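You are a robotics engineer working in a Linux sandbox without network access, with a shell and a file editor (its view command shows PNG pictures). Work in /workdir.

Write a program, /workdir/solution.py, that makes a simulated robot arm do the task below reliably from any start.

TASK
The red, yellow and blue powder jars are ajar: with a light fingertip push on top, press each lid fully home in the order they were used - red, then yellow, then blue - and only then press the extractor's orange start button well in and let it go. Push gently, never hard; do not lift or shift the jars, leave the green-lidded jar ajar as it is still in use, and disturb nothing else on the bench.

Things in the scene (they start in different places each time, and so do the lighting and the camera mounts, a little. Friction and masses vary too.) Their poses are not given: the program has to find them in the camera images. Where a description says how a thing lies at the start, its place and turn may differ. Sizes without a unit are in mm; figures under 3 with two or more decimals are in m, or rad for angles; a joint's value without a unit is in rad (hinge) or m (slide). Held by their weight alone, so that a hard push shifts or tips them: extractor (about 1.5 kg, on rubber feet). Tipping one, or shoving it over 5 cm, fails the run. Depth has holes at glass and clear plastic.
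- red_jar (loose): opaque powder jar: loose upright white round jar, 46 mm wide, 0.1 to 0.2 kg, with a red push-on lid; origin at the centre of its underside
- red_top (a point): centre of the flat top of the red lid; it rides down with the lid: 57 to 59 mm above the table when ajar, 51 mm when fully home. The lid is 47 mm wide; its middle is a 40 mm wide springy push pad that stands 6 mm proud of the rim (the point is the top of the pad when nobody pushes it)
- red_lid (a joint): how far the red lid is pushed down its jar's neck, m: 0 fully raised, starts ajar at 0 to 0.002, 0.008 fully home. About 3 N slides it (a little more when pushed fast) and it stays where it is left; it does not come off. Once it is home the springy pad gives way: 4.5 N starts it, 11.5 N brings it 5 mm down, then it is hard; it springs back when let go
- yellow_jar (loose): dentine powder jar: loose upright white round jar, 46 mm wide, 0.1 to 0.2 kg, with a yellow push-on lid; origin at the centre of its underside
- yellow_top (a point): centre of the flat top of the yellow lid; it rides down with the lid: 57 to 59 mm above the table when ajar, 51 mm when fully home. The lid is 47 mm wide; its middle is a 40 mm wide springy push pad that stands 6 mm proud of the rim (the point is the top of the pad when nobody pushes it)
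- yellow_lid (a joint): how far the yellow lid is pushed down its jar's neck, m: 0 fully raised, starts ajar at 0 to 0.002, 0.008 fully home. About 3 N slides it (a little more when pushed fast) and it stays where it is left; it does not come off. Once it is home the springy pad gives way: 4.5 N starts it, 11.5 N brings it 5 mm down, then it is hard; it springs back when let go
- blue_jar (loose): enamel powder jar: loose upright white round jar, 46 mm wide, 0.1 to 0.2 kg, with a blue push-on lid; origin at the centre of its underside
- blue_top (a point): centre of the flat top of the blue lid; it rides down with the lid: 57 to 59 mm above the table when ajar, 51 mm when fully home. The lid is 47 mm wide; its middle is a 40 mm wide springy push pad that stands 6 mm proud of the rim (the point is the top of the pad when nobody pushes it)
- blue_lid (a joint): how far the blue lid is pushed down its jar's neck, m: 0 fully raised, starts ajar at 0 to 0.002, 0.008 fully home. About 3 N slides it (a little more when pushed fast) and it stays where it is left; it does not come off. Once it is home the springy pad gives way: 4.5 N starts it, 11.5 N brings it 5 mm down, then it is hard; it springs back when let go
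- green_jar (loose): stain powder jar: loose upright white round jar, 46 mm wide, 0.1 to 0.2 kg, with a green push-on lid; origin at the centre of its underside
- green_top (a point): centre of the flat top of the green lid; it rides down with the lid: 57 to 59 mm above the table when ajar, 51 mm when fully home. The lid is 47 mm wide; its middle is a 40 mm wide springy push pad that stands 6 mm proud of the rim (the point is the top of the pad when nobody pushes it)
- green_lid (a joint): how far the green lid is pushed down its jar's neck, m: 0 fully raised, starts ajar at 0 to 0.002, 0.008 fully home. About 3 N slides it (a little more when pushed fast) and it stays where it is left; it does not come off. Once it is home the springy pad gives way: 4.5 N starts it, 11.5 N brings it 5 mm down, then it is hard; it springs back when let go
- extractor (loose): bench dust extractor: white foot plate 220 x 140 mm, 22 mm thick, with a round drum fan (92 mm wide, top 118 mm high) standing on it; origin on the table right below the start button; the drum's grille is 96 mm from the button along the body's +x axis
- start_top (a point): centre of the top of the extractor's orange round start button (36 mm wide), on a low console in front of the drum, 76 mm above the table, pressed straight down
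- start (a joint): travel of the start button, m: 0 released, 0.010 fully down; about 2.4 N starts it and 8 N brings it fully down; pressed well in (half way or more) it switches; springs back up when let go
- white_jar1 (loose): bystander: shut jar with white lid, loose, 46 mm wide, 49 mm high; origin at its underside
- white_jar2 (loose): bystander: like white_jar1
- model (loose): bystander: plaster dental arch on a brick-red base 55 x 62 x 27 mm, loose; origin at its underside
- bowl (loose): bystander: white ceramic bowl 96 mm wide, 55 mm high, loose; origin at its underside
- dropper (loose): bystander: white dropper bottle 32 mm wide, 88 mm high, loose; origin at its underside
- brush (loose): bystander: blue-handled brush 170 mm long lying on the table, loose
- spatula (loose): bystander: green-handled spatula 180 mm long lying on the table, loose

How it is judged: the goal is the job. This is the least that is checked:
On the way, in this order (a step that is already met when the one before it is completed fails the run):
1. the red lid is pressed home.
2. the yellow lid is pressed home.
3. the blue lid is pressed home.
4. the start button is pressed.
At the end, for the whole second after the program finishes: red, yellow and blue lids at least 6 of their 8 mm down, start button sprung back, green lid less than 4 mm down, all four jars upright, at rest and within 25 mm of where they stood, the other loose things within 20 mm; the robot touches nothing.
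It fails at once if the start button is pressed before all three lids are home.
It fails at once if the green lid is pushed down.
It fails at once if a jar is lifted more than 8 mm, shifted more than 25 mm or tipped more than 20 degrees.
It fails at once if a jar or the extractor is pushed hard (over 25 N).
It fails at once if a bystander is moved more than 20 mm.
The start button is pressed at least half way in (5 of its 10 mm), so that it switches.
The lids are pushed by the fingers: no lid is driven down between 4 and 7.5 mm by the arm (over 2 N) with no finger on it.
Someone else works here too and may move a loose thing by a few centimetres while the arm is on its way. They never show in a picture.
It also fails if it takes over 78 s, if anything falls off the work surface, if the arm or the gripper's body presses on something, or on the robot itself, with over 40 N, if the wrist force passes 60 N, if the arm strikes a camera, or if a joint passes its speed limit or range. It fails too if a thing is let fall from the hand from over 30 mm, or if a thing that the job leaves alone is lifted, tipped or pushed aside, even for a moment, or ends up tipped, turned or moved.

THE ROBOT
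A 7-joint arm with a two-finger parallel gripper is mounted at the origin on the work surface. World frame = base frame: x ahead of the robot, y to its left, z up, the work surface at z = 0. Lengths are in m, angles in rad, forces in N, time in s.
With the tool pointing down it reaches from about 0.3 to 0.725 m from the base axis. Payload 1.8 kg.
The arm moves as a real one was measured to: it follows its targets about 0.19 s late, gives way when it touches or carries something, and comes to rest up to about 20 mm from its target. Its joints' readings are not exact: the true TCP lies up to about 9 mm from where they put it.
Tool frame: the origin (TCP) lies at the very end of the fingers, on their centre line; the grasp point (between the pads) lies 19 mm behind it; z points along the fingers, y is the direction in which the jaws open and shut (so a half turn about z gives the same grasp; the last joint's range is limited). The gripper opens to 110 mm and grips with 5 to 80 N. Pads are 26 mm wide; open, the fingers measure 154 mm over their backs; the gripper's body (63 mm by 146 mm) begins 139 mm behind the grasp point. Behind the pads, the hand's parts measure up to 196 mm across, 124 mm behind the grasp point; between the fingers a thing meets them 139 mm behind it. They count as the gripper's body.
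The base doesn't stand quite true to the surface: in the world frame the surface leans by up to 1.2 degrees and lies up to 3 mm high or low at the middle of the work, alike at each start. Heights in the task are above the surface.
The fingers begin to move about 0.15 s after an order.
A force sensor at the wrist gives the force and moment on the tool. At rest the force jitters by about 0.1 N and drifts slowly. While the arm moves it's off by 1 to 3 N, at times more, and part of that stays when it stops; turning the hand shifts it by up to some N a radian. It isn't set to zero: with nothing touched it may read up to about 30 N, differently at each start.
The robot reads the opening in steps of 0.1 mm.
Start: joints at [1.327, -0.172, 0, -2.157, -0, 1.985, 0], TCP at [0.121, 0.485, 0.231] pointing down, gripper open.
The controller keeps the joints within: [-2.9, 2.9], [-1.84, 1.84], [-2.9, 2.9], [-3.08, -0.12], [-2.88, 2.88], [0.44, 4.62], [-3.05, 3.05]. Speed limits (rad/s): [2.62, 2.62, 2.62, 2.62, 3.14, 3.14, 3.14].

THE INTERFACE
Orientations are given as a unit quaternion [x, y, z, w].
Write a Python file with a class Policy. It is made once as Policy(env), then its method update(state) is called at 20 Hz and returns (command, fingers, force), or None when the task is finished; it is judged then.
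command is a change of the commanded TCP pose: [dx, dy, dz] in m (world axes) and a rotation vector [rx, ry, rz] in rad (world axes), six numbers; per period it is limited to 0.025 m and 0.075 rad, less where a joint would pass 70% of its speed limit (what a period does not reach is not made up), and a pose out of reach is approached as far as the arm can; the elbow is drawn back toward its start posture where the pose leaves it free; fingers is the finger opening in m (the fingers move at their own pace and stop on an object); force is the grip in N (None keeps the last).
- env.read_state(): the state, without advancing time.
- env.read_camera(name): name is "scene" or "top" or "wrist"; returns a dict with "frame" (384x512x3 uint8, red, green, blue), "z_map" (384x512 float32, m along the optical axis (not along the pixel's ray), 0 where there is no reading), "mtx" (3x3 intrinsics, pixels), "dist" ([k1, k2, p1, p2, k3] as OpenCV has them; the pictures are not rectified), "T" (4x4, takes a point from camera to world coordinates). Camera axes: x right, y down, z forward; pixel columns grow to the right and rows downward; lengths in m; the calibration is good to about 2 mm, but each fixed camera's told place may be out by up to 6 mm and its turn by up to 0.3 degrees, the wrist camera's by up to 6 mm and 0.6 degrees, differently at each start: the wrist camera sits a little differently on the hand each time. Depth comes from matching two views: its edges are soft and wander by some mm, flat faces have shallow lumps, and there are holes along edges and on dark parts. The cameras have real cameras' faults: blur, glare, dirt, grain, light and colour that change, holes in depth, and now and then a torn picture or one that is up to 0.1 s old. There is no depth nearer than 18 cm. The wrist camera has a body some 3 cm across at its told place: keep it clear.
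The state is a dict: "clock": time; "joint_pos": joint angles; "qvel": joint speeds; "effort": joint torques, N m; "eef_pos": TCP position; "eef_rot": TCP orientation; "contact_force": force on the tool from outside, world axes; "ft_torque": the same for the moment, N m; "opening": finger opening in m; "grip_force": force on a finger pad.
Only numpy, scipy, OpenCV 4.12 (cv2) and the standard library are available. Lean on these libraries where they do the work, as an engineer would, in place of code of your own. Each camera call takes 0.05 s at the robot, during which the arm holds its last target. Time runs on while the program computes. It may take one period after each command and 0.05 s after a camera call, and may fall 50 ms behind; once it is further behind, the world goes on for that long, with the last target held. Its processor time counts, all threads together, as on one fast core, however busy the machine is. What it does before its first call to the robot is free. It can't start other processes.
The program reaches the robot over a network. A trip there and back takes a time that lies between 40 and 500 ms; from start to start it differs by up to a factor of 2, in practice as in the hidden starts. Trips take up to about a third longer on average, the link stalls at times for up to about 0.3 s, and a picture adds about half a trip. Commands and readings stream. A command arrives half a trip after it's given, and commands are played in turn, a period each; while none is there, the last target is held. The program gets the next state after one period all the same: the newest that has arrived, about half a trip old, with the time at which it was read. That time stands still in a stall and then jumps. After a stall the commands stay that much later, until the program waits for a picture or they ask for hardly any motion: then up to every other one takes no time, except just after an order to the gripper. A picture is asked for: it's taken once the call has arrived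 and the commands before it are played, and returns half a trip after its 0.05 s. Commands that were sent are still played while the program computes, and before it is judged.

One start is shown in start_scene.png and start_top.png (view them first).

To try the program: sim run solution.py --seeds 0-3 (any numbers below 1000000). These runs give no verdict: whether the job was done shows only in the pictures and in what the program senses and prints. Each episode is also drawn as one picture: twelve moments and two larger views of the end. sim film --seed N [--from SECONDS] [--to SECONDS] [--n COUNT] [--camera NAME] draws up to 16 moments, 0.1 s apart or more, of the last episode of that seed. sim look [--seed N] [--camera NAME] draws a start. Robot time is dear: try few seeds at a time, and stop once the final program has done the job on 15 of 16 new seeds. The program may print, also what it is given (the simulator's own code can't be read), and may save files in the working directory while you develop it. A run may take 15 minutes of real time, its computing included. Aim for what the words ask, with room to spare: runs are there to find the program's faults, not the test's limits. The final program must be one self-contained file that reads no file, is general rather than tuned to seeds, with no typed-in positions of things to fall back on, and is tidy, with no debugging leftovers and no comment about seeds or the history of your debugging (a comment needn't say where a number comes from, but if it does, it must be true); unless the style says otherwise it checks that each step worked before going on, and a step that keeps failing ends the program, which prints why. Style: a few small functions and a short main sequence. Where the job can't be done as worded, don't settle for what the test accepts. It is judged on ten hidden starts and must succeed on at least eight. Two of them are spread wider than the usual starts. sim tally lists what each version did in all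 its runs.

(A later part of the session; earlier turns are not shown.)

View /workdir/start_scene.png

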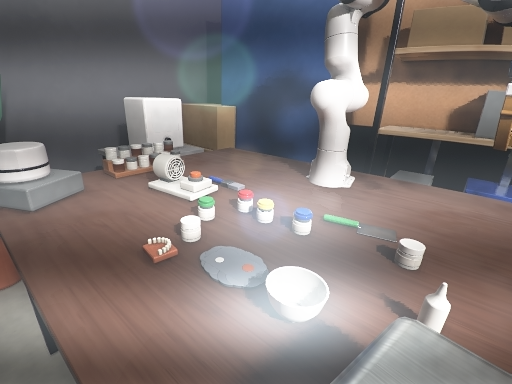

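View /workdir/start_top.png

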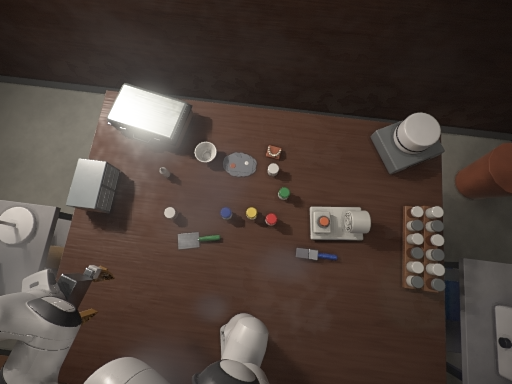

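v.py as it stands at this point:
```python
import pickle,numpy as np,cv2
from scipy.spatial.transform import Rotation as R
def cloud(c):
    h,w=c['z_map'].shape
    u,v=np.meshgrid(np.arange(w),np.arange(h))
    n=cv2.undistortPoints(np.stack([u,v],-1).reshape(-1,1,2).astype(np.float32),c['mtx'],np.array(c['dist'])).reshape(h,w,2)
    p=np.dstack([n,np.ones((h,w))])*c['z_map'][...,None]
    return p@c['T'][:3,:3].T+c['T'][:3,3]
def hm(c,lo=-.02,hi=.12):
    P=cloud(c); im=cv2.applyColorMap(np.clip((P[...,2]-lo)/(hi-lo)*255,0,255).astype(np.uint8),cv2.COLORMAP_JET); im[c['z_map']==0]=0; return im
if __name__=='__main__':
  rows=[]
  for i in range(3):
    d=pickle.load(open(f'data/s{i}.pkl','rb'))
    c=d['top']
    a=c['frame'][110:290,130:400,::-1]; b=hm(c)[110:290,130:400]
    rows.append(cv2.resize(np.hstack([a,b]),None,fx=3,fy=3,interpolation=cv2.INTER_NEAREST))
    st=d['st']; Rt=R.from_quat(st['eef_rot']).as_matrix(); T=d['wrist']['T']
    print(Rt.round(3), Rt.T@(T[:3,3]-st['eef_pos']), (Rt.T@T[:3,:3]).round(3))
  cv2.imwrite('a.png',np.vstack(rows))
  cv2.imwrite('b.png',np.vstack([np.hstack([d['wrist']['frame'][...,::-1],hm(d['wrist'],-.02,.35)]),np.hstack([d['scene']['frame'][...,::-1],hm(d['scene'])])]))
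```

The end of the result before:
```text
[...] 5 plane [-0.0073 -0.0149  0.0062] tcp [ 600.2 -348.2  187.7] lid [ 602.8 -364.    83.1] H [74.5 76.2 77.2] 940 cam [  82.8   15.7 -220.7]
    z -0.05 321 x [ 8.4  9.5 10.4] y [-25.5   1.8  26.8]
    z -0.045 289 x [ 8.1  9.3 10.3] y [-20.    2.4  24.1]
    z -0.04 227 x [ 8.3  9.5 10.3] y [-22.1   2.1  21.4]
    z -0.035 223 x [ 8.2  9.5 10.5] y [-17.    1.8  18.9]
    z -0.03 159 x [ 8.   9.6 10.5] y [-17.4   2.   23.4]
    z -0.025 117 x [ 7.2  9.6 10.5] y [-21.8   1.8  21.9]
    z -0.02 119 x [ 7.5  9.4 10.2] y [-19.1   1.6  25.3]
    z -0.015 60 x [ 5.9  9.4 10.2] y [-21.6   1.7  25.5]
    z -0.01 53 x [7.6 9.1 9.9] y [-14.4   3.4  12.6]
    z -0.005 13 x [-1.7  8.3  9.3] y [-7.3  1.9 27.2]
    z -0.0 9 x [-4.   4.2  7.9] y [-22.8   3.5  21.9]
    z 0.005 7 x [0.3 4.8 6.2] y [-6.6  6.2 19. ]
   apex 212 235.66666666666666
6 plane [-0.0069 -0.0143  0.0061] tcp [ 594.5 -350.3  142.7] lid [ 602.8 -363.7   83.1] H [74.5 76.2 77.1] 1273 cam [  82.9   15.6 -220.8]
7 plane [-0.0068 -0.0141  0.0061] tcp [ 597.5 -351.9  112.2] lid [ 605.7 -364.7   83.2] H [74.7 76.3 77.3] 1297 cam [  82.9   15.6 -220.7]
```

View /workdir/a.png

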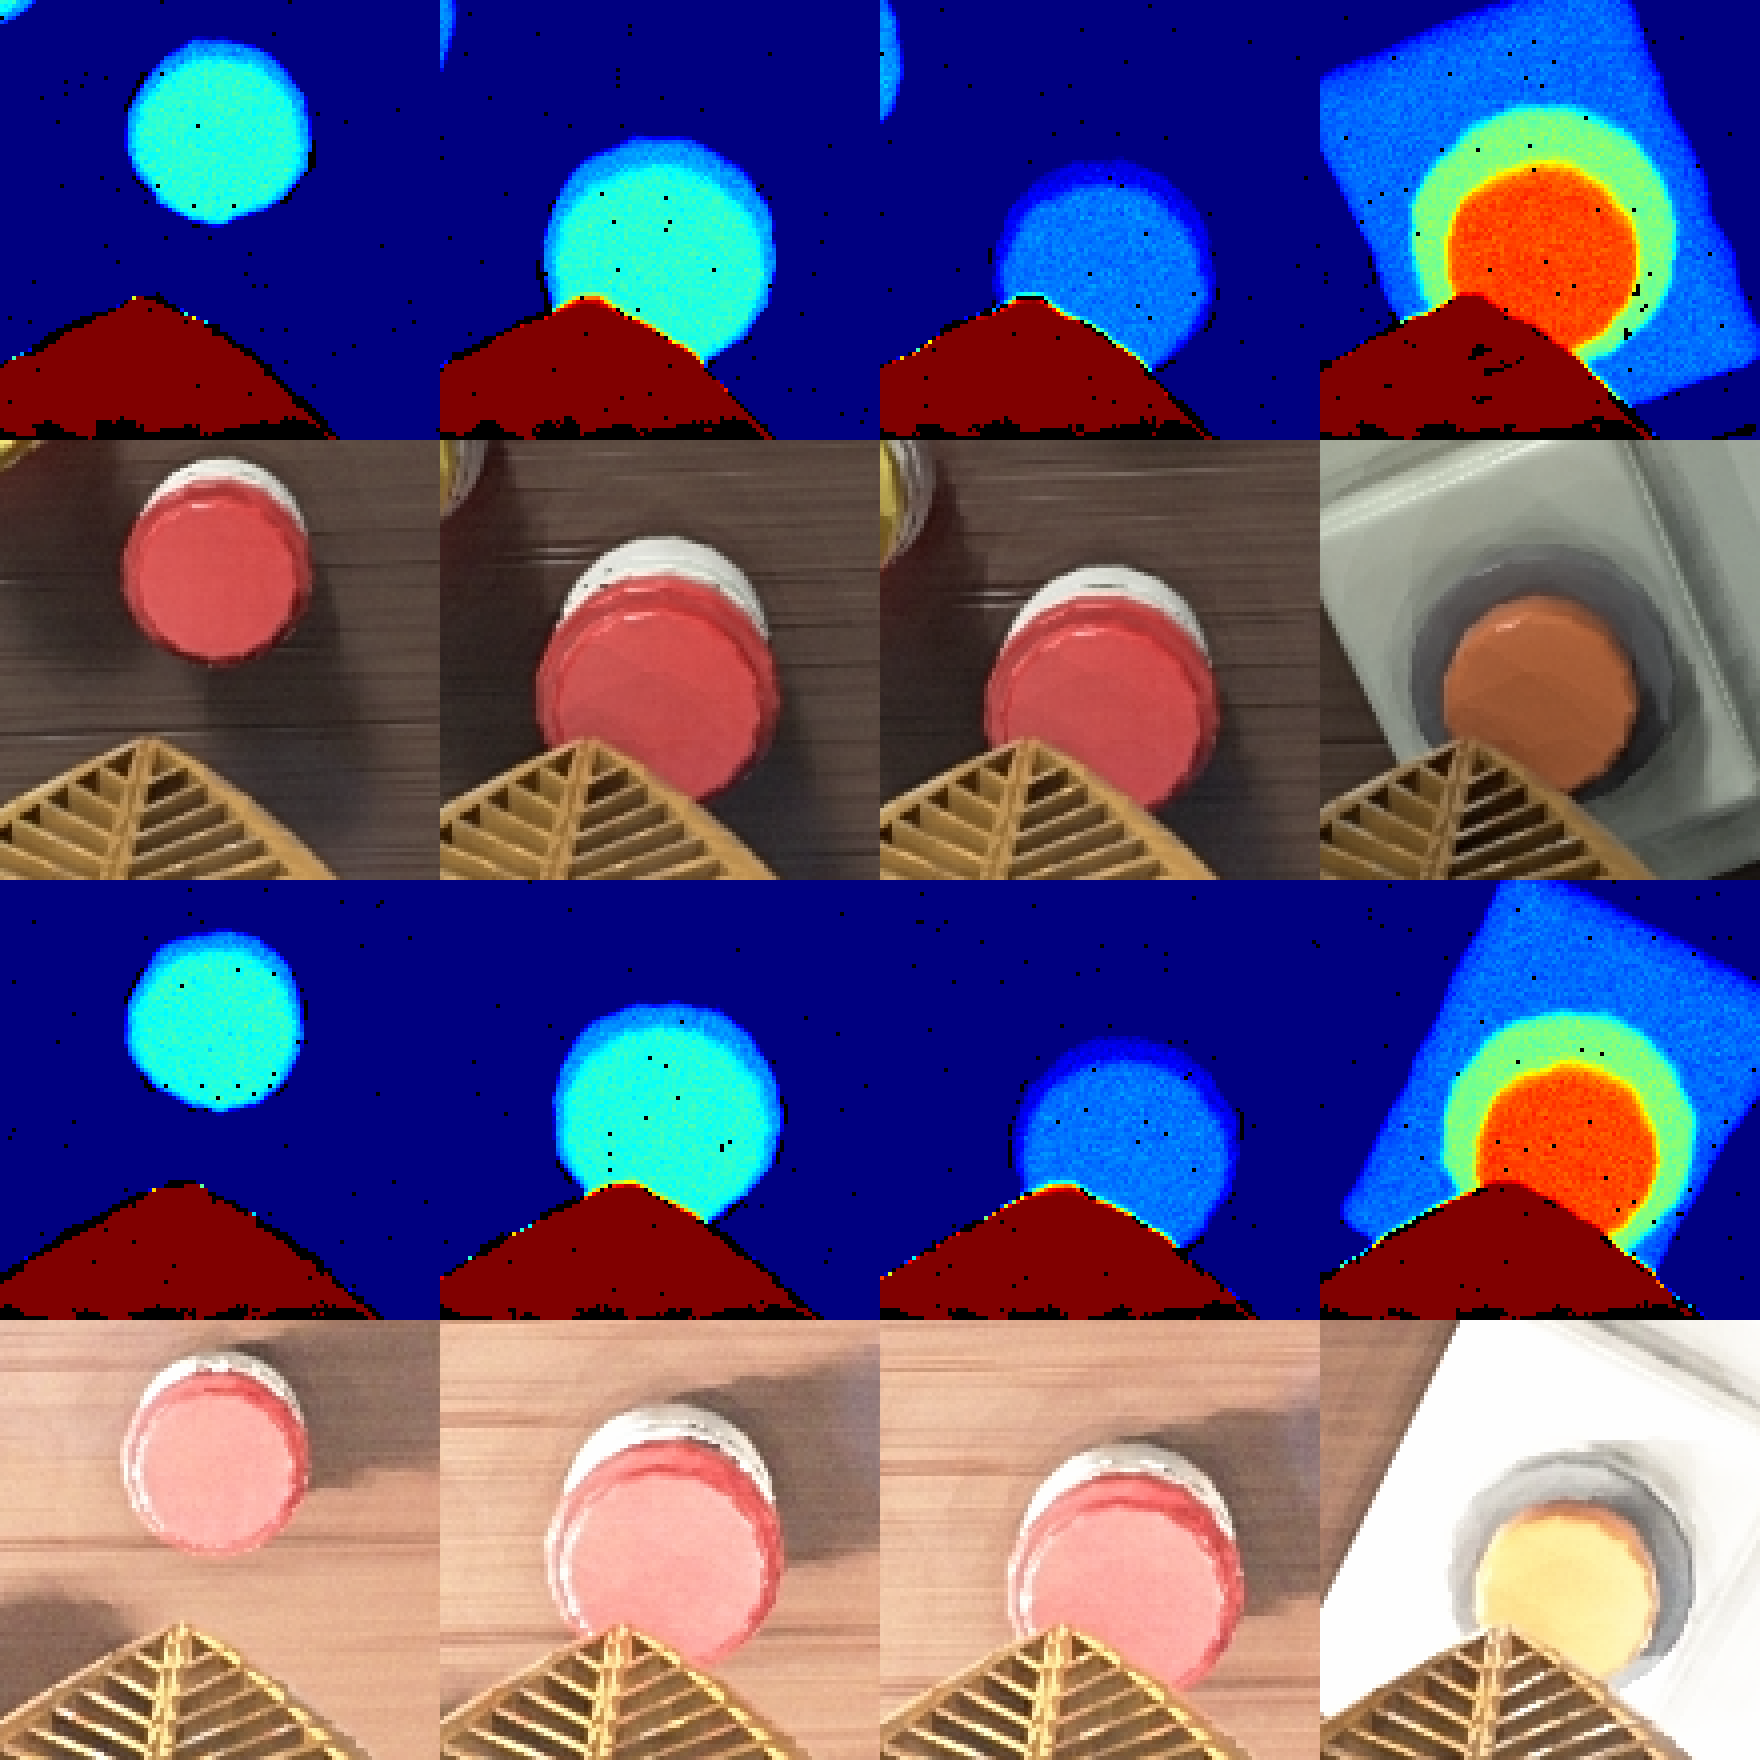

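```bash
cd /workdir; cat > v4.py <<'E'
from v import *
for i in range(3):
    d=pickle.load(open(f'data/s{i}.pkl','rb')); c=d['wrist']; st=d['st']
    P=cloud(c); Rt=R.from_quat(st['eef_rot']).as_matrix(); Q=(P-st['eef_pos'])@Rt
    print(i,st['contact_force'][0])
    for sg in(-1,1):
        m=(c['z_map']>0)&(Q[...,2]<.004)&(Q[...,2]>-.045)&(abs(Q[...,1]*sg-.065)<.02)
        m=cv2.erode(m.astype(np.uint8),np.ones((2,2)))>0
        q=Q[m]*1e3; print(sg,len(q),'x',np.percentile(q[:,0],[.5,2,50,75,98]).round(1))
        v,u=np.nonzero((c['z_map']>0)&(c['z_map']<.28)&(Q[...,1]*sg>0))
    # tip edge corners by ray/plane
    im=c['frame'][190:290,120:350,::-1]
    cv2.imwrite(f't{i}.png',cv2.resize(im,None,fx=5,fy=5,interpolation=0))
    K=c['mtx']
    for x in (-.013,0,.013):
        p=Rt@np.array([x,.055,0])+st['eef_pos']; pc=c['T'][:3,:3].T@(p-c['T'][:3,3]); print(x,(K@pc/pc[2])[:2].round(1))
cv2.imwrite('a.png',np.vstack([cv2.imread(f't{i}.png') for i in range(3)]))
E
python3 v4.py
```

View /workdir/a.png

```text
0 1.6940885359918314
-1 1381 x [-23.  -14.8   6.1   9.4  11. ]
1 932 x [-13.2 -10.6   9.3  10.8  11.7]
-0.013 [311.6 241.7]
0 [312.3 224.2]
0.013 [313.1 206.3]
1 -0.43281455084993947
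-1 1456 x [-24.  -15.9   4.9   8.3   9.7]
1 1037 x [-14.3 -12.6   6.7   8.4   9.2]
-0.013 [311.6 241.7]
0 [312.4 224.2]
0.013 [313.1 206.3]
2 5.798502250835673
-1 1311 x [-25.3 -16.1   5.6   8.9  10.3]
1 976 x [-12.4 -11.    8.3   9.9  10.9]
-0.013 [311.6 241.7]
0 [312.3 224.2]
0.013 [313.1 206.3]
```

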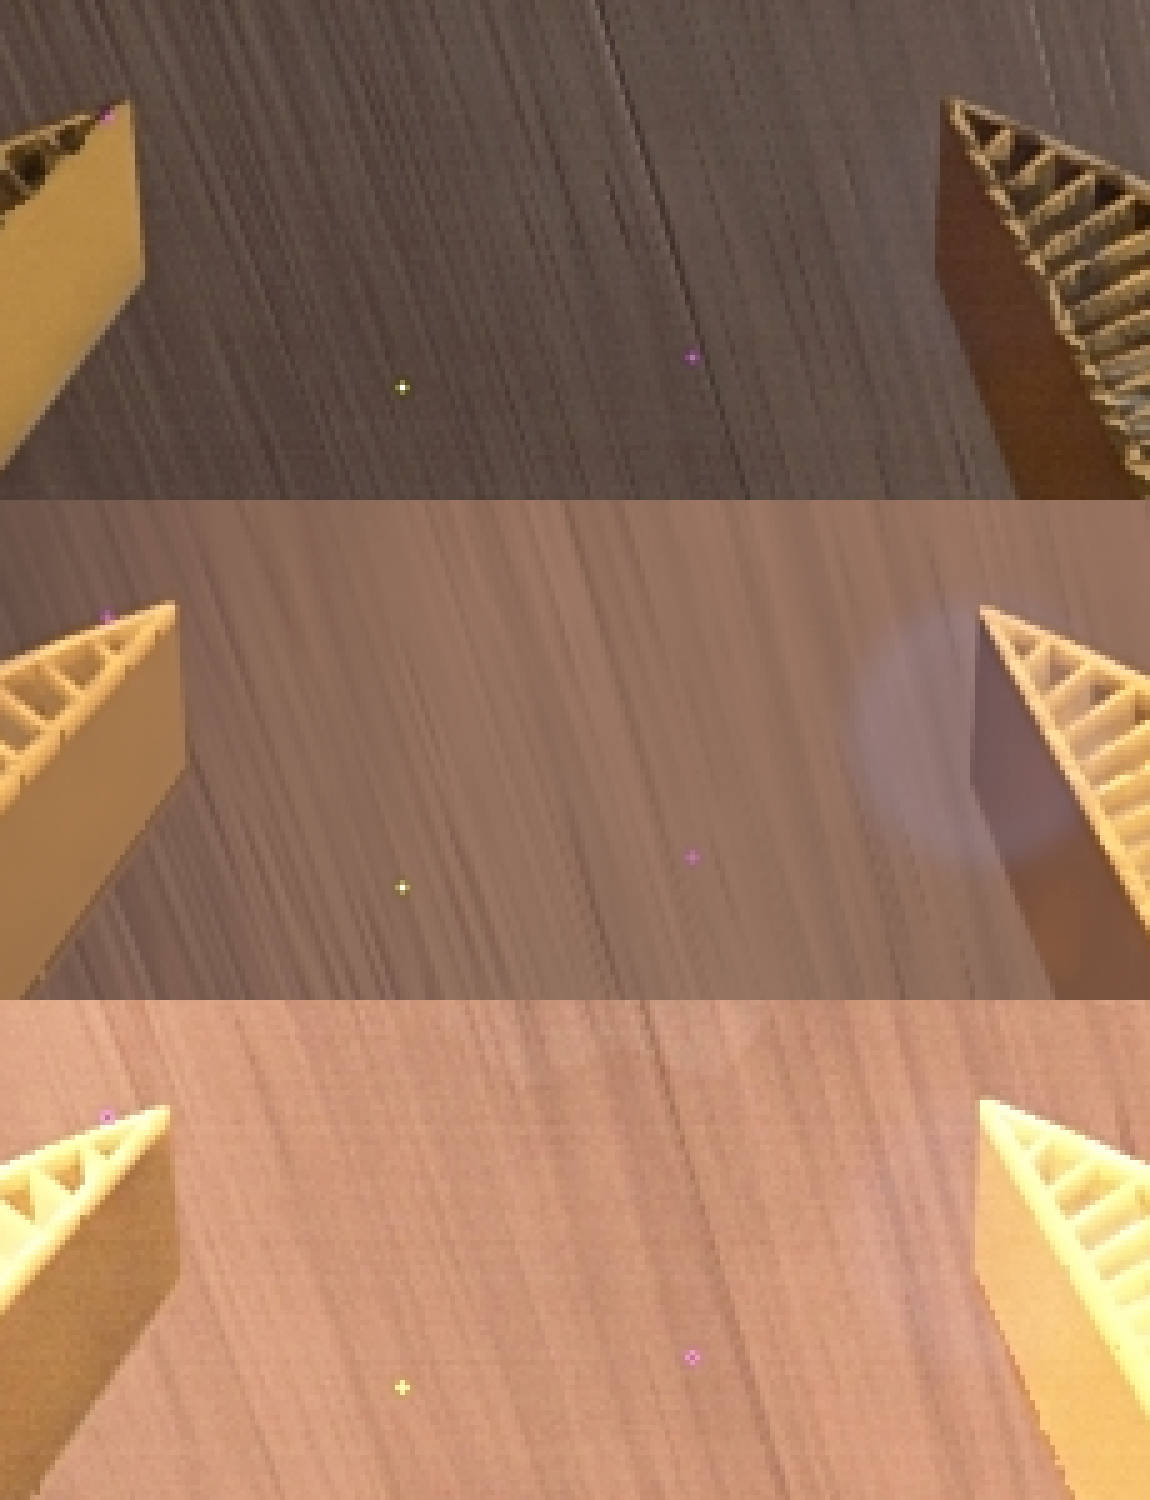

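```bash
cd /workdir; cat > solution.py <<'E'
"""Press the red, yellow and blue lids home, then the extractor's start button.

The fixed cameras say roughly where each top is. The wrist camera sees the top
and the shut fingertips in one picture, so its own errors and the arm's cancel
in the aim. Each push ends on force and is checked by the height of the top.
Motions are generators that yield one command per period.
"""
from collections import namedtuple

import cv2
import numpy as np
from scipy.ndimage import maximum_filter
from scipy.optimize import least_squares
from scipy.spatial.transform import Rotation

PERIOD = 0.05
LAST_TRY = 66.0          # s; a push begun later would overrun the time allowed
TRIES = 3
GRIP = 15.0              # N, keeps the fingers shut
DOWN = Rotation.from_quat([1, 0, 0, 0])
REACH = (0.28, 0.76)
FINGER_HALF_WIDTH = 0.013
TRAVEL_HEIGHT = 0.17     # above the table, clear of the extractor's drum
AIM_GAP = 0.022          # fingertip above the top for the last look
LID_FORCE = 7.5          # N; a lid slides at 3 N, and its pad yields only once it is home
BUTTON_FORCE = 9.0       # N; the button is fully down at 8 N
LID_HOME = 0.052         # a top no higher than this is within 1 mm of home
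BUTTON_IN = 0.007        # travel that counts as well in
MIN_CHROMA = 15.0

# Height and radius of the flat top, and the range of its Lab hue in degrees.
Kind = namedtuple("Kind", "height radius hues")
KINDS = {
    "red": Kind(0.058, 0.020, (-10, 60)),
    "yellow": Kind(0.058, 0.020, (70, 120)),
    "blue": Kind(0.058, 0.020, (200, 320)),
    "orange": Kind(0.076, 0.018, (25, 115)),
}
# A top as seen: its centre in the world, its height above the table, its colour strength.
Top = namedtuple("Top", "pos height chroma")


class Failure(Exception):
    """A step that could not be done."""


# ---------------------------------------------------------------- seeing

class View:
    """One picture, with each pixel's place in the world and height above the table."""

    def __init__(self, env, camera):
        shot = env.read_camera(camera)
        self.mtx, self.dist, self.pose = (np.asarray(shot[k], float) for k in ("mtx", "dist", "T"))
        self.lab = cv2.cvtColor(shot["frame"].astype(np.float32) / 255, cv2.COLOR_RGB2Lab)
        depth = np.where(shot["z_map"] > 0, shot["z_map"], np.nan)
        u, v = cv2.initInverseRectificationMap(
            self.mtx, self.dist, None, np.eye(3), depth.shape[::-1], cv2.CV_32FC1)
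        self.points = np.dstack([u * depth, v * depth, depth]) @ self.pose[:3, :3].T + self.pose[:3, 3]
        self.plane = fit_table(self.points[::8, ::8].reshape(-1, 3))
        self.heights = (self.points[..., 2] - self.table_z(self.points)).astype(np.float32)

    def table_z(self, xy):
        return xy[..., :2] @ self.plane[:2] + self.plane[2]

    def sample(self, xy, height):
        """Heights and colours seen along the rays through a grid at this height."""
        grid = np.dstack([xy, self.table_z(xy) + height]).reshape(-1, 3)
        local = (grid - self.pose[:3, 3]) @ self.pose[:3, :3]
        pixels = cv2.projectPoints(local, np.zeros(3), np.zeros(3), self.mtx, self.dist)[0]
        pixels = pixels.reshape(xy.shape).astype(np.float32)
        return [cv2.remap(image, pixels, None, cv2.INTER_NEAREST, borderValue=np.nan)
                for image in (self.heights, self.lab)]


def in_reach(xy):
    distance = np.hypot(xy[..., 0], xy[..., 1])
    return (xy[..., 0] > 0) & (distance > REACH[0]) & (distance < REACH[1])


def fit_table(points):
    """The work surface as z = a x + b y + c, whatever stands on it."""
    x, y, z = points[in_reach(points) & (np.abs(points[:, 2]) < 0.04)].T
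    if len(z) < 50:
        return np.full(3, np.nan)
    return least_squares(lambda p: p[0] * x + p[1] * y + p[2] - z, [0, 0, np.median(z)],
                         loss="cauchy", f_scale=0.002).x


def find_tops(view, colour, height, tolerance, centre, span, cell):
    """Round flat tops of this colour and height in a square of half-width span."""
    kind = KINDS[colour]
    axis = np.arange(-span, span, cell)
    xy = np.dstack(np.meshgrid(axis, axis)) + centre[:2]
    heights, lab = view.sample(xy, height)
    level = np.abs(heights - height) < tolerance
    # Holes in depth and whatever stands in front count neither for nor against.
    evidence = level.astype(np.float32) - (heights < height - tolerance)

    size = round((kind.radius + 0.010) / cell)
    distance = cell * np.hypot(*np.ogrid[-size:size + 1, -size:size + 1])
    disc, ring = distance <= kind.radius, (distance > kind.radius + 0.002) & (distance <= size * cell)
    score = cv2.filter2D(evidence, -1, (disc / disc.sum() - ring / ring.sum()) / 2,
                         borderType=cv2.BORDER_CONSTANT)
    score = cv2.GaussianBlur(score, (0, 0), 1)

    tops = []
    for peak in xy[(score == maximum_filter(score, size)) & (score > 0.4) & in_reach(xy)]:
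        face = level & (np.linalg.norm(xy - peak, axis=-1) < kind.radius)
        a, b = lab[face][:, 1:].mean(axis=0)
        hue_offset = (np.degrees(np.arctan2(b, a)) - kind.hues[0]) % 360
        if np.hypot(a, b) > MIN_CHROMA and hue_offset < kind.hues[1] - kind.hues[0]:
            seen = float(np.median(heights[face]))
            tops.append(Top(np.append(peak, view.table_z(peak) + seen), seen, np.hypot(a, b)))
    return tops


def survey(env):
    """Rough places of the three lids and the button, from the fixed cameras."""
    found = {}
    for camera in ("top", "top", "scene") * TRIES:
        view = View(env, camera)
        for colour in KINDS.keys() - found.keys():
            height = KINDS[colour].height
            tops = find_tops(view, colour, height, 0.009, np.array([0.5, 0.0]), 0.6, 0.003)
            if tops:
                found[colour] = max(tops, key=lambda top: top.chroma)._replace(height=height)
        if len(found) == len(KINDS):
            return found
    raise Failure(f"no fixed camera shows the top of: {sorted(KINDS.keys() - found.keys())}")


def look(env, colour, near, span, tolerance=0.0035):
    """The top as the wrist camera sees it now, close to where it was; None if it does not."""
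    for _ in range(2):
        tops = find_tops(View(env, "wrist"), colour, near.height, tolerance, near.pos, span, 0.001)
        if tops:
            return max(tops, key=lambda top: top.chroma)
    return None


def fingertip_offset(env):
    """Where the wrist camera sees the shut fingertips, less where the arm reports them."""
    for _ in range(TRIES):
        points = View(env, "wrist").points.reshape(-1, 3)
        state = env.read_state()
        hand = Rotation.from_quat(state["eef_rot"])
        x, y, z = ((points - state["eef_pos"]) @ hand.as_matrix()).T
        face = (np.abs(x - FINGER_HALF_WIDTH) < 0.015) & (np.abs(y) < 0.04) & (np.abs(z + 0.025) < 0.015)
        if face.sum() > 300:
            return hand.apply([np.median(x[face]) - FINGER_HALF_WIDTH, np.median(y[face]), 0])
    raise Failure("the wrist camera does not show the fingertips")


def height_under_finger(env, top):
    """Height of the part of a top that shows beside the finger pressing it."""
    view = View(env, "wrist")
    face = np.linalg.norm(view.points[..., :2] - top.pos[:2], axis=-1) < 0.016
    face &= view.heights < top.height + 0.003
    return np.median(view.heights[face]) if face.sum() > 30 else np.nan


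# ---------------------------------------------------------------- moving

def settle(env):
    """Hold the target until the arm has come to rest."""
    for tick in range(30):
        yield np.zeros(6)
        if tick >= 6 and np.abs(env.read_state()["qvel"]).max() < 0.015:
            return


def move(env, goal):
    """Go smoothly and straight to goal, fingers pointing down, and come to rest."""
    state = env.read_state()
    shift = goal - state["eef_pos"]
    turn = (DOWN * Rotation.from_quat(state["eef_rot"]).inv()).as_rotvec()
    duration = max(0.7 + np.linalg.norm(shift) / 0.3, np.linalg.norm(turn) / 0.6)
    t = np.linspace(0, 1, round(duration / PERIOD) + 1)
    for share in np.diff(10 * t**3 - 15 * t**4 + 6 * t**5):
        yield share * np.append(shift, turn)
    yield from settle(env)


def over(top, height):
    """The point above a top at this height above the table."""
    return top.pos + [0, 0, height - top.height]


def rise(env, top):
    """Go straight up to travel height."""
    yield from move(env, np.append(env.read_state()["eef_pos"][:2], over(top, TRAVEL_HEIGHT)[2]))


def push(env, spot, force):
    """Come down slowly on spot until the wrist feels this force, or it plainly never will."""
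    rest = []
    for _ in range(5):
        yield np.zeros(6)
        rest.append(env.read_state()["contact_force"])
    zero = np.mean(rest, axis=0)
    felt, clock = [np.zeros(3)] * 3, None
    for _ in range(round(8 / PERIOD)):
        state = env.read_state()
        command = np.zeros(6)
        if state["clock"] != clock:      # no new reading, no new motion
            clock = state["clock"]
            felt.append(state["contact_force"] - zero)
            load = np.median(felt[-3:], axis=0)
            error = spot - state["eef_pos"]
            if load[2] > force or np.hypot(*load[:2]) > force or error[2] > 0.022:
                break
            clear = error[2] < -0.008 and load[2] < 2
            if clear:
                command[:2] = 0.06 * error[:2]
            if not clear or np.hypot(*error[:2]) < 0.003:
                command[2] = -0.014 * PERIOD
        yield command
    yield from settle(env)


# ---------------------------------------------------------------- the job

def aim(env, colour, top):
    """Stop just above a top, following it if it is moved. Returns it and the TCP's goal on it."""
    stand_off = np.zeros(3)
    for _ in range(TRIES + 1):
        if env.read_state()["clock"] > LAST_TRY:
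            raise Failure(f"no time left for the {colour} top")
        yield from move(env, over(top, TRAVEL_HEIGHT) + stand_off)
        seen = look(env, colour, top, 0.11)
        if seen is None:
            stand_off = np.array([-0.06, 0, 0.04])    # the fingers may be hiding it
            continue
        top, offset = seen, fingertip_offset(env)
        if stand_off.any():
            stand_off = np.zeros(3)
            yield from move(env, over(top, TRAVEL_HEIGHT))
        yield from move(env, top.pos - offset + [0, 0, AIM_GAP])
        seen = look(env, colour, top, 0.045)
        if seen is not None and np.linalg.norm(seen.pos - top.pos) < 0.006:
            return seen, seen.pos - offset
        yield from rise(env, top)
    raise Failure(f"the wrist camera cannot get a steady sight of the {colour} top")


def let_go(env, colour, top):
    """Lift off a top and return it as it now stands."""
    yield from rise(env, top)
    anywhere_in_travel = top._replace(height=KINDS[colour].height - 0.004)
    seen = look(env, colour, anywhere_in_travel, 0.11, tolerance=0.007)
    if seen is None:
        raise Failure(f"the {colour} top is not to be seen after the push")
    return seen


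def close_lid(env, colour, top):
    for attempt in range(TRIES):
        top, spot = yield from aim(env, colour, top)
        yield from push(env, spot, LID_FORCE + 2 * attempt)
        top = yield from let_go(env, colour, top)
        if top.height <= LID_HOME:
            print(f"{colour} lid is home: top at {1000 * top.height:.1f} mm")
            return
    raise Failure(f"the {colour} lid will not go home: top at {1000 * top.height:.1f} mm")


def press_button(env, top):
    for attempt in range(TRIES):
        top, spot = yield from aim(env, "orange", top)
        yield from push(env, spot, BUTTON_FORCE + 2 * attempt)
        travel = top.height - height_under_finger(env, top)
        top = yield from let_go(env, "orange", top)
        if top.height < KINDS["orange"].height - 0.002:
            raise Failure("the start button has not sprung back")
        if travel >= BUTTON_IN:
            print(f"start button went {1000 * travel:.1f} mm in and sprang back")
            return
    raise Failure("the start button will not go well in")


def main(env):
    try:
        tops = survey(env)
        for colour in ("red", "yellow", "blue"):
            yield from close_lid(env, colour, tops[colour])
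        yield from press_button(env, tops["orange"])
    except Failure as failure:
        print(f"stopped: {failure}")


class Policy:
    def __init__(self, env):
        self.commands = main(env)

    def update(self, state):
        command = next(self.commands, None)
        return None if command is None else (command, 0.0, GRIP)
E
cat > off.py <<'E'
import pickle,glob,time,numpy as np,solution as S
from v import cloud
np.set_printoptions(suppress=True,precision=4)
class E:
    def __init__(s,c,st=None): s.c=c; s.st=st
    def read_camera(s,n): return s.c
    def read_state(s): return s.st
if __name__=='__main__':
  for i in range(3):
    d=pickle.load(open(f'data/s{i}.pkl','rb'))
    for cam in('top','scene'):
        t=time.process_time(); v=S.View(E(d[cam]),cam); t1=time.process_time()
        print(i,cam,np.nanmax(abs(v.points-cloud(d[cam]))),round(t1-t,3))
        for c,k in S.KINDS.items(): print('  ',c,S.find_tops(v,c,k.height,.009,np.array([.5,0]),.6,.003))
        print(time.process_time()-t1)
  for f in sorted(glob.glob('data/p1_*')):
    log,pics=pickle.load(open(f,'rb'))
    for k,(n,c,st) in enumerate(pics[2:]):
        col='red' if k<5 else 'orange'; e=E(c,st); t=time.process_time()
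        near=S.Top(st['eef_pos'],.054 if k in(3,4) else S.KINDS[col].height,0)
        print(k,S.look(e,col,near,.11,.007 if k in (3,4) else .0035),round(time.process_time()-t,3),S.fingertip_offset(e))
E
OMP_NUM_THREADS=1 python3 off.py
```

```text
0 top 6.072400537959766e-08 0.204
   red [Top(pos=array([ 0.503 , -0.009 ,  0.0508]), height=0.057711437344551086, chroma=np.float32(52.278458))]
   yellow [Top(pos=array([0.548 , 0.048 , 0.0491]), height=0.05698719620704651, chroma=np.float32(51.804276))]
   blue [Top(pos=array([0.635 , 0.    , 0.0494]), height=0.05864223837852478, chroma=np.float32(42.72604))]
   orange [Top(pos=array([ 0.479 , -0.255 ,  0.0681]), height=0.07354415953159332, chroma=np.float32(40.841797))]
0.638145949
0 scene 9.669576428450455e-08 0.058
   red [Top(pos=array([ 0.524 , -0.006 ,  0.0504]), height=0.05578955262899399, chroma=np.float32(58.79005))]
   yellow [Top(pos=array([0.572 , 0.054 , 0.0494]), height=0.05579107254743576, chroma=np.float32(51.68063))]
   blue [Top(pos=array([0.653 , 0.003 , 0.0488]), height=0.05605718865990639, chroma=np.float32(52.03212))]
   orange [Top(pos=array([ 0.5  , -0.237,  0.068]), height=0.07174208015203476, chroma=np.float32(46.334343))]
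0.5866570440000001
1 top 1.234928448390349e-07 0.052
   red [Top(pos=array([0.59 , 0.042, 0.059]), height=0.05770386755466461, chroma=np.float32(48.309288))]
   yellow [Top(pos=array([0.44  , 0.06  , 0.0608]), height=0.058109380304813385, chroma=np.float32(52.843845))]
   blue [Top(pos=array([0.56  , 0.351 , 0.0519]), height=0.052821509540081024, chroma=np.float32(29.614616))]
   orange [Top(pos=array([ 0.563 , -0.24  ,  0.0768]), height=0.07295036315917969, chroma=np.float32(45.31793))]
0.5864102470000003
1 scene 5.8079534515087516e-08 0.049
   red [Top(pos=array([0.596 , 0.057 , 0.0476]), height=0.055638886988162994, chroma=np.float32(58.679974))]
   yellow [Top(pos=array([0.452 , 0.072 , 0.0493]), height=0.05516120791435242, chroma=np.float32(55.641705))]
   blue [Top(pos=array([0.569 , 0.36  , 0.0488]), height=0.057513464242219925, chroma=np.float32(50.015247))]
   orange [Top(pos=array([ 0.563 , -0.234 ,  0.0682]), height=0.07479836046695709, chroma=np.float32(43.627506))]
0.476624873
2 top 1.1970258251281507e-07 0.06
   red [Top(pos=array([0.569 , 0.132 , 0.0574]), height=0.0552205890417099, chroma=np.float32(33.63909))]
   yellow [Top(pos=array([ 0.5   , -0.18  ,  0.0625]), height=0.05693763121962547, chroma=np.float32(53.49241))]
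   blue [Top(pos=array([0.494 , 0.243 , 0.0591]), height=0.056387994438409805, chroma=np.float32(41.31964))]
   orange [Top(pos=array([ 0.599, -0.354,  0.081]), height=0.07592964917421341, chroma=np.float32(42.291893))]
0.556760922
2 scene 1.0907552061567571e-07 0.061
   red [Top(pos=array([0.572, 0.141, 0.059]), height=0.05724810063838959, chroma=np.float32(55.103115))]
   yellow [Top(pos=array([ 0.512 , -0.162 ,  0.0591]), height=0.05466404929757118, chroma=np.float32(56.3822))]
   blue [Top(pos=array([0.5   , 0.246 , 0.0606]), height=0.05783653259277344, chroma=np.float32(39.805367))]
   orange [Top(pos=array([ 0.596, -0.354,  0.079]), height=0.07536590844392776, chroma=np.float32(33.502785)), Top(pos=array([ 0.605 , -0.336 ,  0.0763]), height=0.0729638934135437, chroma=np.float32(45.006485))]
0.5518186119999999
0 Top(pos=array([ 0.5123, -0.0168,  0.0621]), height=0.058432020246982574, chroma=np.float32(57.112316)) 0.111 [-0.0027  0.0038 -0.    ]
1 Top(pos=array([ 0.5122, -0.017 ,  0.062 ]), height=0.05847568437457085, chroma=np.float32(55.220062)) 0.101 [-0.0027  0.0036 -0.    ]
2 Top(pos=array([ 0.5124, -0.0169,  0.062 ]), height=0.058488428592681885, chroma=np.float32(54.050186)) 0.102 [-0.0027  0.0037 -0.    ]
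3 None 0.201 [-0.0027  0.0035 -0.    ]
4 Top(pos=array([ 0.5162, -0.0165,  0.0544]), height=0.050857700407505035, chroma=np.float32(54.002945)) 0.103 [-0.0027  0.004  -0.0001]
5 Top(pos=array([ 0.4863, -0.265 ,  0.0827]), height=0.07618030160665512, chroma=np.float32(44.41524)) 0.102 [-0.0027  0.0039 -0.0001]
6 Top(pos=array([ 0.4872, -0.264 ,  0.0827]), height=0.07631222158670425, chroma=np.float32(42.7674)) 0.094 [-0.0027  0.0034  0.    ]
7 Top(pos=array([ 0.4869, -0.264 ,  0.0826]), height=0.07629471272230148, chroma=np.float32(40.00645)) 0.093 [-0.0028  0.0043  0.    ]
0 Top(pos=array([0.5723, 0.1344, 0.0611]), height=0.058059241622686386, chroma=np.float32(28.970768)) 0.092 [-0.0033 -0.0016  0.    ]
1 Top(pos=array([0.5715, 0.1338, 0.061 ]), height=0.058102987706661224, chroma=np.float32(29.996264)) 0.084 [-0.0034 -0.0022  0.0001]
2 Top(pos=array([0.572, 0.134, 0.061]), height=0.058116815984249115, chroma=np.float32(29.506287)) 0.083 [-0.0033 -0.0017  0.0001]
3 None 0.166 [-0.0034 -0.0022  0.    ]
4 Top(pos=array([0.5746, 0.1337, 0.0535]), height=0.05071009323000908, chroma=np.float32(31.906101)) 0.086 [-0.0033 -0.0017 -0.0001]
5 Top(pos=array([ 0.6032, -0.3642,  0.0834]), height=0.07608272135257721, chroma=np.float32(31.619156)) 0.083 [-0.0035 -0.0018 -0.0001]
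6 Top(pos=array([ 0.6035, -0.3643,  0.0833]), height=0.07608544826507568, chroma=np.float32(35.026592)) 0.083 [-0.0034 -0.0016  0.    ]
7 Top(pos=array([ 0.6035, -0.3639,  0.0834]), height=0.07617074251174927, chroma=np.float32(37.003567)) 0.081 [-0.0035 -0.0019 -0.    ]
```

```bash
cd /workdir; python3 - <<'E'
s=open('solution.py').read()
s=s.replace('''its height above the table, its colour strength.
Top = namedtuple("Top", "pos height chroma")''','''its height above the table, how well it matches.
Top = namedtuple("Top", "pos height merit")''')
a=s.index('    tops = []\n    for peak'); b=s.index('def look(')
s=s[:a]+'''    tops = []
    peaks = (score == maximum_filter(score, size)) & (score > 0.4) & in_reach(xy)
    for peak, roundness in zip(xy[peaks], score[peaks]):
        face = level & (np.linalg.norm(xy - peak, axis=-1) < kind.radius)
        if face.sum() < 0.4 * disc.sum():
            continue
        a, b = lab[face][:, 1:].mean(axis=0)
        chroma, hue = np.hypot(a, b), np.degrees(np.arctan2(b, a))
        if chroma > MIN_CHROMA and (hue - kind.hues[0]) % 360 < kind.hues[1] - kind.hues[0]:
            seen = float(np.median(heights[face]))
            tops.append(Top(np.append(peak, view.table_z(peak) + seen), seen, roundness * chroma))
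    return tops


def best(tops):
    return max(tops, key=lambda top: top.merit)


def survey(env):
    """Rough places of the three lids and the button, from the fixed cameras."""
    found = {colour: [] for colour in KINDS}
    for _ in range(TRIES):
        for view in (View(env, "top"), View(env, "scene")):
            for colour, kind in KINDS.items():
                found[colour] += find_tops(view, colour, kind.height, 0.009, np.zeros(2), REACH[1], 0.004)
        if all(found.values()):
            return {colour: best(tops)._replace(height=KINDS[colour].height)
                    for colour, tops in found.items()}
    raise Failure(f"no fixed camera shows these tops: {[c for c in found if not found[c]]}")


'''+s[b:]
s=s.replace("return max(tops, key=lambda top: top.chroma)\n    return None","return best(tops)\n    return None")
open('solution.py','w').write(s)
E
cat > mk.sh <<'E'
cat solution.py > dbg.py
cat >> dbg.py <<'X'

import pickle
_P=Policy; _look=look; _push=push; _ft=fingertip_offset; _sv=survey
np.set_printoptions(suppress=True,precision=1)
def survey(env):
    r=_sv(env); print('survey',{c:((t.pos*1e3).round().tolist(),round(float(t.merit))) for c,t in r.items()}); return r
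def look(env,colour,near,span,**k):
    r=_look(env,colour,near,span,**k); st=env.read_state()
    print(f"  {st['clock']:.1f} look",colour,None if r is None else f'{r.pos*1e3} h={r.height*1e3:.1f} m={r.merit:.0f} d={(r.pos-near.pos)*1e3}'); return r
def push(env,spot,force):
    s0=env.read_state(); f0=s0['contact_force']; pk=np.zeros(3); ce=None
    for c in _push(env,spot,force):
        yield c
        st=env.read_state(); f=st['contact_force']-f0
        if f[2]>pk[2]: pk=f
        if ce is None and f[2]>2.5: ce=(st['eef_pos']-spot)*1e3
    print(f"  PUSH {st['clock']-s0['clock']:.1f}s start",(s0['eef_pos']-spot)*1e3,'contact',ce,'end',(st['eef_pos']-spot)*1e3,'peak',pk)
class W:
    def __init__(s,e): s.e=e; s.pics=[]
    def read_state(s): return s.e.read_state()
    def read_camera(s,n):
        c=s.e.read_camera(n); s.pics.append((n,c,s.e.read_state())); return c
class Policy(_P):
    def __init__(s,env): s.w=W(env); s.log=[]; super().__init__(s.w)
    def update(s,st):
        r=super().update(st); s.log.append((st,r))
        if r is None:
            n=f"{abs(s.log[0][0]['contact_force'][0]):.3f}"; print('id',n)
            pickle.dump((s.log,s.w.pics),open(f'/workdir/data/r_{n}.pkl','wb'))
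        return r
X
E
sed -i 's/np.array(\[.5,0\]),.6,.003/np.zeros(2),.76,.004/' off.py; OMP_NUM_THREADS=1 python3 off.py | head -36; sh mk.sh; sim run dbg.py --seeds 2-4
```

```text
0 top 6.072400537959766e-08 0.241
   red [Top(pos=array([ 0.5   , -0.008 ,  0.0517]), height=0.05856688693165779, merit=np.float32(38.72862))]
   yellow [Top(pos=array([0.548 , 0.048 , 0.0491]), height=0.05698719620704651, merit=np.float32(36.55838))]
   blue [Top(pos=array([0.636 , 0.    , 0.0499]), height=0.05912041664123535, merit=np.float32(33.256332))]
   orange [Top(pos=array([ 0.476 , -0.252 ,  0.0679]), height=0.07328494638204575, merit=np.float32(20.61341))]
0.516058099
0 scene 9.669576428450455e-08 0.054
   red [Top(pos=array([ 0.524 , -0.004 ,  0.0504]), height=0.055733807384967804, merit=np.float32(32.9528))]
   yellow [Top(pos=array([0.572, 0.052, 0.05 ]), height=0.056395258754491806, merit=np.float32(31.051245))]
   blue [Top(pos=array([0.652 , 0.004 , 0.0489]), height=0.05617468059062958, merit=np.float32(32.324497))]
   orange [Top(pos=array([ 0.5   , -0.24  ,  0.0682]), height=0.0718989446759224, merit=np.float32(20.958397))]
0.427589282
1 top 1.234928448390349e-07 0.055
   red [Top(pos=array([0.588 , 0.04  , 0.0595]), height=0.058117758482694626, merit=np.float32(33.32234))]
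   yellow [Top(pos=array([0.44  , 0.06  , 0.0612]), height=0.05849097669124603, merit=np.float32(38.12582))]
   blue [Top(pos=array([0.56  , 0.352 , 0.0527]), height=0.053612638264894485, merit=np.float32(19.546751))]
   orange [Top(pos=array([ 0.56  , -0.24  ,  0.0767]), height=0.07280228286981583, merit=np.float32(27.404152))]
0.42752365000000014
1 scene 5.8079534515087516e-08 0.053
   red [Top(pos=array([0.592 , 0.056 , 0.0481]), height=0.05608033388853073, merit=np.float32(37.52797))]
   yellow [Top(pos=array([0.452 , 0.072 , 0.0496]), height=0.0554397888481617, merit=np.float32(32.939022))]
   blue [Top(pos=array([0.568, 0.36 , 0.049]), height=0.057617899030447006, merit=np.float32(33.817066))]
   orange [Top(pos=array([ 0.568 , -0.224 ,  0.0668]), height=0.07345990836620331, merit=np.float32(22.224447))]
0.4209245589999999
2 top 1.1970258251281507e-07 0.064
   red [Top(pos=array([0.568 , 0.136 , 0.0573]), height=0.05514799803495407, merit=np.float32(23.1437))]
   yellow [Top(pos=array([ 0.5   , -0.18  ,  0.0627]), height=0.057129278779029846, merit=np.float32(39.220478))]
   blue [Top(pos=array([0.492 , 0.244 , 0.0591]), height=0.05641968175768852, merit=np.float32(30.26515))]
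   orange [Top(pos=array([ 0.6   , -0.356 ,  0.0815]), height=0.07646246254444122, merit=np.float32(26.943586))]
0.5151119999999998
2 scene 1.0907552061567571e-07 0.063
   red [Top(pos=array([0.572 , 0.14  , 0.0591]), height=0.05729962885379791, merit=np.float32(37.057335))]
   yellow [Top(pos=array([ 0.512 , -0.16  ,  0.0584]), height=0.054031580686569214, merit=np.float32(31.283625))]
   blue [Top(pos=array([0.5   , 0.248 , 0.0605]), height=0.05778932198882103, merit=np.float32(26.431335))]
   orange [Top(pos=array([ 0.596 , -0.356 ,  0.0789]), height=0.07532687485218048, merit=np.float32(15.224314)), Top(pos=array([ 0.604 , -0.336 ,  0.0765]), height=0.07310441136360168, merit=np.float32(19.986897))]
0.4746705029999996
seed 2: ran (78.56 s, 0.97 s of it while the program computed)
  peaks (forces smoothed over 0.04 s; joint_speed as a share of its limit): {'wrist_N': 15.78, 'joint_speed': 0.34}
  printed:
    survey {'red': ([596.0, 56.0, 48.0], 34), 'yellow': ([440.0, 60.0, 61.0], 38), 'blue': ([568.0, 360.0, 49.0], 33), 'orange': ([560.0, -240.0, 77.0], 27)}
      5.5 look red [590.   39.   57.7] h=58.1 m=52 d=[ -6.  -17.    9.9]
      8.3 look red [590.   40.   57.8] h=58.1 m=29 d=[0.  1.  0.1]
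      PUSH 5.6s start [-4.3 -1.8 22.7] contact [ 1.3 -0.1  1.8] end [ 2.1 -0.1 -9.5] peak [-2.1  0.3  9.2]
      15.5 look red [595.   39.   50.4] h=50.9 m=42 d=[ 5.  -1.  -7.4]
    red lid is home: top at 50.9 mm
      17.5 look yellow [441.   54.   59.8] h=58.7 m=52 d=[ 1.  -6.  -1.4]
      19.4 look yellow [440.   55.   59.9] h=58.7 m=35 d=[-1.   1.   0.1]
      PUSH 5.3s start [-7.9  0.2 22.3] contact [2.9 0.1 1.7] end [ 3.8  0.2 -9.6] peak [-2.9 -0.3  9.2]
      26.4 look yellow [445.   54.   52.1] h=51.1 m=43 d=[ 5.  -1.  -7.8]
    yellow lid is home: top at 51.1 mm
      30.0 look blue [563. 356.  56.] h=58.1 m=41 d=[-5.  -4.   6.9]
      32.6 look blue [562.  356.   56.2] h=58.2 m=24 d=[-1.   0.   0.2]
      PUSH 5.6s start [-3.  -1.9 21.9] contact [0.2 0.2 2.1] end [ 1.9  1.4 -8.9] peak [-1.5 -1.4  8.9]
      39.9 look blue [568.  359.   48.6] h=50.9 m=36 d=[ 6.   3.  -7.6]
    blue lid is home: top at 50.9 mm
      44.4 look orange [ 561. -249.   79.] h=76.4 m=38 d=[ 1.  -9.   2.3]
      47.3 look orange [ 561.  -249.    78.9] h=76.4 m=22 d=[ 0.   0.  -0.1]
      PUSH 5.6s start [-4.4  2.5 21.9] contact [ 1.1 -0.7  1.8] end [ 1.2 -0.8 -8.8] peak [-3.1  1.6 11.3]
      54.6 look orange [ 563.  -251.    78.3] h=75.9 m=21 d=[ 2.  -2.  -0.6]
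      56.1 look orange [ 561.  -250.    78.9] h=76.5 m=21 d=[-2.   1.   0.6]
      57.8 look orange [ 561. -249.   79.] h=76.5 m=28 d=[0.  1.  0.2]
      PUSH 6.3s start [-8.4  1.5 25.4] contact [ 2.  -1.1  0.4] end [ 2.  -1.2 -9.1] peak [-3.4  1.5 13.4]
      65.9 look orange [ 563.  -250.    78.2] h=75.9 m=18 d=[ 2.  -1.  -0.9]
      67.2 look orange [ 561.  -250.    78.9] h=76.5 m=35 d=[-2.   0.   0.7]
      68.9 look orange [ 561. -249.   79.] h=76.4 m=31 d=[0.  1.  0.1]
      PUSH 6.5s start [-8.5  1.1 25. ] contact [ 2.  -1.1  1.8] end [ 2.1 -1.2 -9.2] peak [-4.2  2.  15.4]
      77.2 look orange [ 563.  -250.    78.3] h=76.0 m=19 d=[ 2.  -1.  -0.7]
    stopped: the start button will not go well in
    id 0.433
seed 3: ran (66.63 s, 1.04 s of it while the program computed)
  peaks (forces smoothed over 0.04 s; joint_speed as a share of its limit): {'wrist_N': 12.49, 'joint_speed': 0.29}
  printed:
    survey {'red': ([444.0, -24.0, 54.0], 38), 'yellow': ([596.0, 124.0, 56.0], 38), 'blue': ([500.0, 332.0, 52.0], 29), 'orange': ([484.0, -364.0, 78.0], 27)}
      5.6 look red [440. -37.  64.] h=57.4 m=53 d=[ -4.  -13.    9.6]
      8.8 look red None
      12.8 look red [439.  -38.   64.1] h=57.5 m=51 d=[-1.  -1.   0.1]
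      14.6 look red [439.  -37.   63.8] h=57.5 m=40 d=[ 0.   1.  -0.3]
      PUSH 7.1s start [-7.8  0.  27.5] contact [ 0.2  0.1 -2.4] end [  0.4   0.1 -14. ] peak [-3.2  0.3 11.7]
      23.6 look red [443.  -38.   57.5] h=50.9 m=46 d=[ 4.  -1.  -6.3]
    red lid is home: top at 50.9 mm
      26.8 look yellow [606.  127.   61.8] h=58.1 m=52 d=[10.   3.   5.9]
      28.7 look yellow [606.  127.   61.4] h=58.0 m=34 d=[ 0.   0.  -0.4]
      PUSH 5.8s start [-5.8  0.6 22.3] contact [ 1.4 -0.1 -2.3] end [  2.1   0.  -14. ] peak [-3.4 -0.1  9.4]
      36.4 look yellow [611.  127.   54.3] h=50.6 m=37 d=[ 5.   0.  -7.1]
    yellow lid is home: top at 50.6 mm
      38.5 look blue [497.  333.   62.3] h=59.0 m=45 d=[-3.   1.  10.5]
      41.5 look blue [495.  333.   62.2] h=59.0 m=33 d=[-2.  0. -0.]
      PUSH 6.1s start [-6.8 -7.2 25.4] contact [ 2.1  1.2 -2.7] end [  2.8   1.7 -14.3] peak [-2.3 -1.2  8.9]
      49.4 look blue [499.  334.   54.4] h=50.9 m=38 d=[ 4.   1.  -7.8]
    blue lid is home: top at 50.9 mm
      54.2 look orange [ 490.  -375.    85.7] h=76.2 m=42 d=[  6.  -11.    7.5]
      57.1 look orange [ 490.  -375.    85.5] h=76.2 m=26 d=[ 0.   0.  -0.2]
      PUSH 6.1s start [-5.3  3.5 22.3] contact [ 1.4 -1.4 -2.4] end [  1.5  -1.6 -13.1] peak [-3.3  2.6 12. ]
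      65.2 look orange [ 491.  -375.    85.4] h=75.8 m=21 d=[ 1.   0.  -0.1]
    start button went 7.7 mm in and sprang back
    id 5.281
seed 4: ran (73.5 s, 1.49 s of it while the program computed)
  peaks (forces smoothed over 0.04 s; joint_speed as a share of its limit): {'wrist_N': 12.01, 'joint_speed': 0.44}
  printed:
    survey {'red': ([388.0, -184.0, 49.0], 36), 'yellow': ([464.0, 212.0, 46.0], 39), 'blue': ([676.0, 248.0, 54.0], 28), 'orange': ([560.0, -240.0, 66.0], 28)}
      6.2 look red [ 402.  -190.    61.2] h=58.2 m=48 d=[14.  -6.  11.8]
      9.3 look red None
      13.3 look red [ 402.  -191.    61.2] h=58.2 m=43 d=[ 0. -1.  0.]
      15.2 look red [ 402.  -189.    60.6] h=58.3 m=30 d=[ 0.   2.  -0.6]
      PUSH 5.6s start [-6.1  1.2 26.7] contact [ 2.9 -1.3  3.6] end [ 3.  -1.4 -8.1] peak [-2.8  1.2  9.6]
      22.7 look red [ 406.  -192.    53.6] h=50.6 m=34 d=[ 4. -3. -7.]
    red lid is home: top at 50.6 mm
      26.6 look yellow [478.  215.   56.2] h=57.4 m=49 d=[14.   3.   9.8]
      29.5 look yellow [478.  215.   55.5] h=57.5 m=29 d=[ 0.   0.  -0.7]
      PUSH 5.0s start [-5.7 -3.2 21.5] contact [0.8 0.3 3.7] end [ 1.6  0.7 -6. ] peak [-2.6 -1.2  8. ]
      36.3 look yellow [483.  215.   49.4] h=50.8 m=33 d=[ 5.  0. -6.]
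    yellow lid is home: top at 50.8 mm
      38.8 look blue [682.  241.   53.8] h=56.8 m=42 d=[ 6.  -7.   0.1]
      41.0 look blue None
      43.8 look blue [682.  241.   53.7] h=56.8 m=42 d=[ 0.   0.  -0.1]
      45.8 look blue [681.  241.   53.1] h=56.3 m=21 d=[-1.   0.  -0.6]
      PUSH 4.4s start [-2.3 -1.1 21.7] contact [0.1 0.1 3.8] end [-0.   0.  -7.2] peak [-1.9 -1.1 10. ]
      51.9 look blue [684.  242.   47.2] h=50.3 m=32 d=[ 3.   1.  -5.9]
    blue lid is home: top at 50.3 mm
      56.1 look orange [ 574.  -244.    77.2] h=75.8 m=41 d=[14.  -4.  11.2]
      59.3 look orange None
      62.0 look orange [ 574.  -245.    77.4] h=75.9 m=37 d=[ 0.  -1.   0.3]
      63.9 look orange [ 574.  -244.    76.8] h=75.8 m=24 d=[ 0.   1.  -0.7]
      PUSH 5.8s start [-5.   0.4 24.3] contact [ 1.1 -0.6  3.9] end [ 1.3 -0.8 -6.8] peak [-3.8  1.8 11.4]
      72.1 look orange None
    stopped: the orange top is not to be seen after the push
    id 13.112
seed 2 drawn, picture: /workdir/pics/film_8_2.png
seed 3 drawn, picture: /workdir/pics/film_8_3.png
seed 4 drawn, picture: /workdir/pics/film_8_4.png
3 run
```

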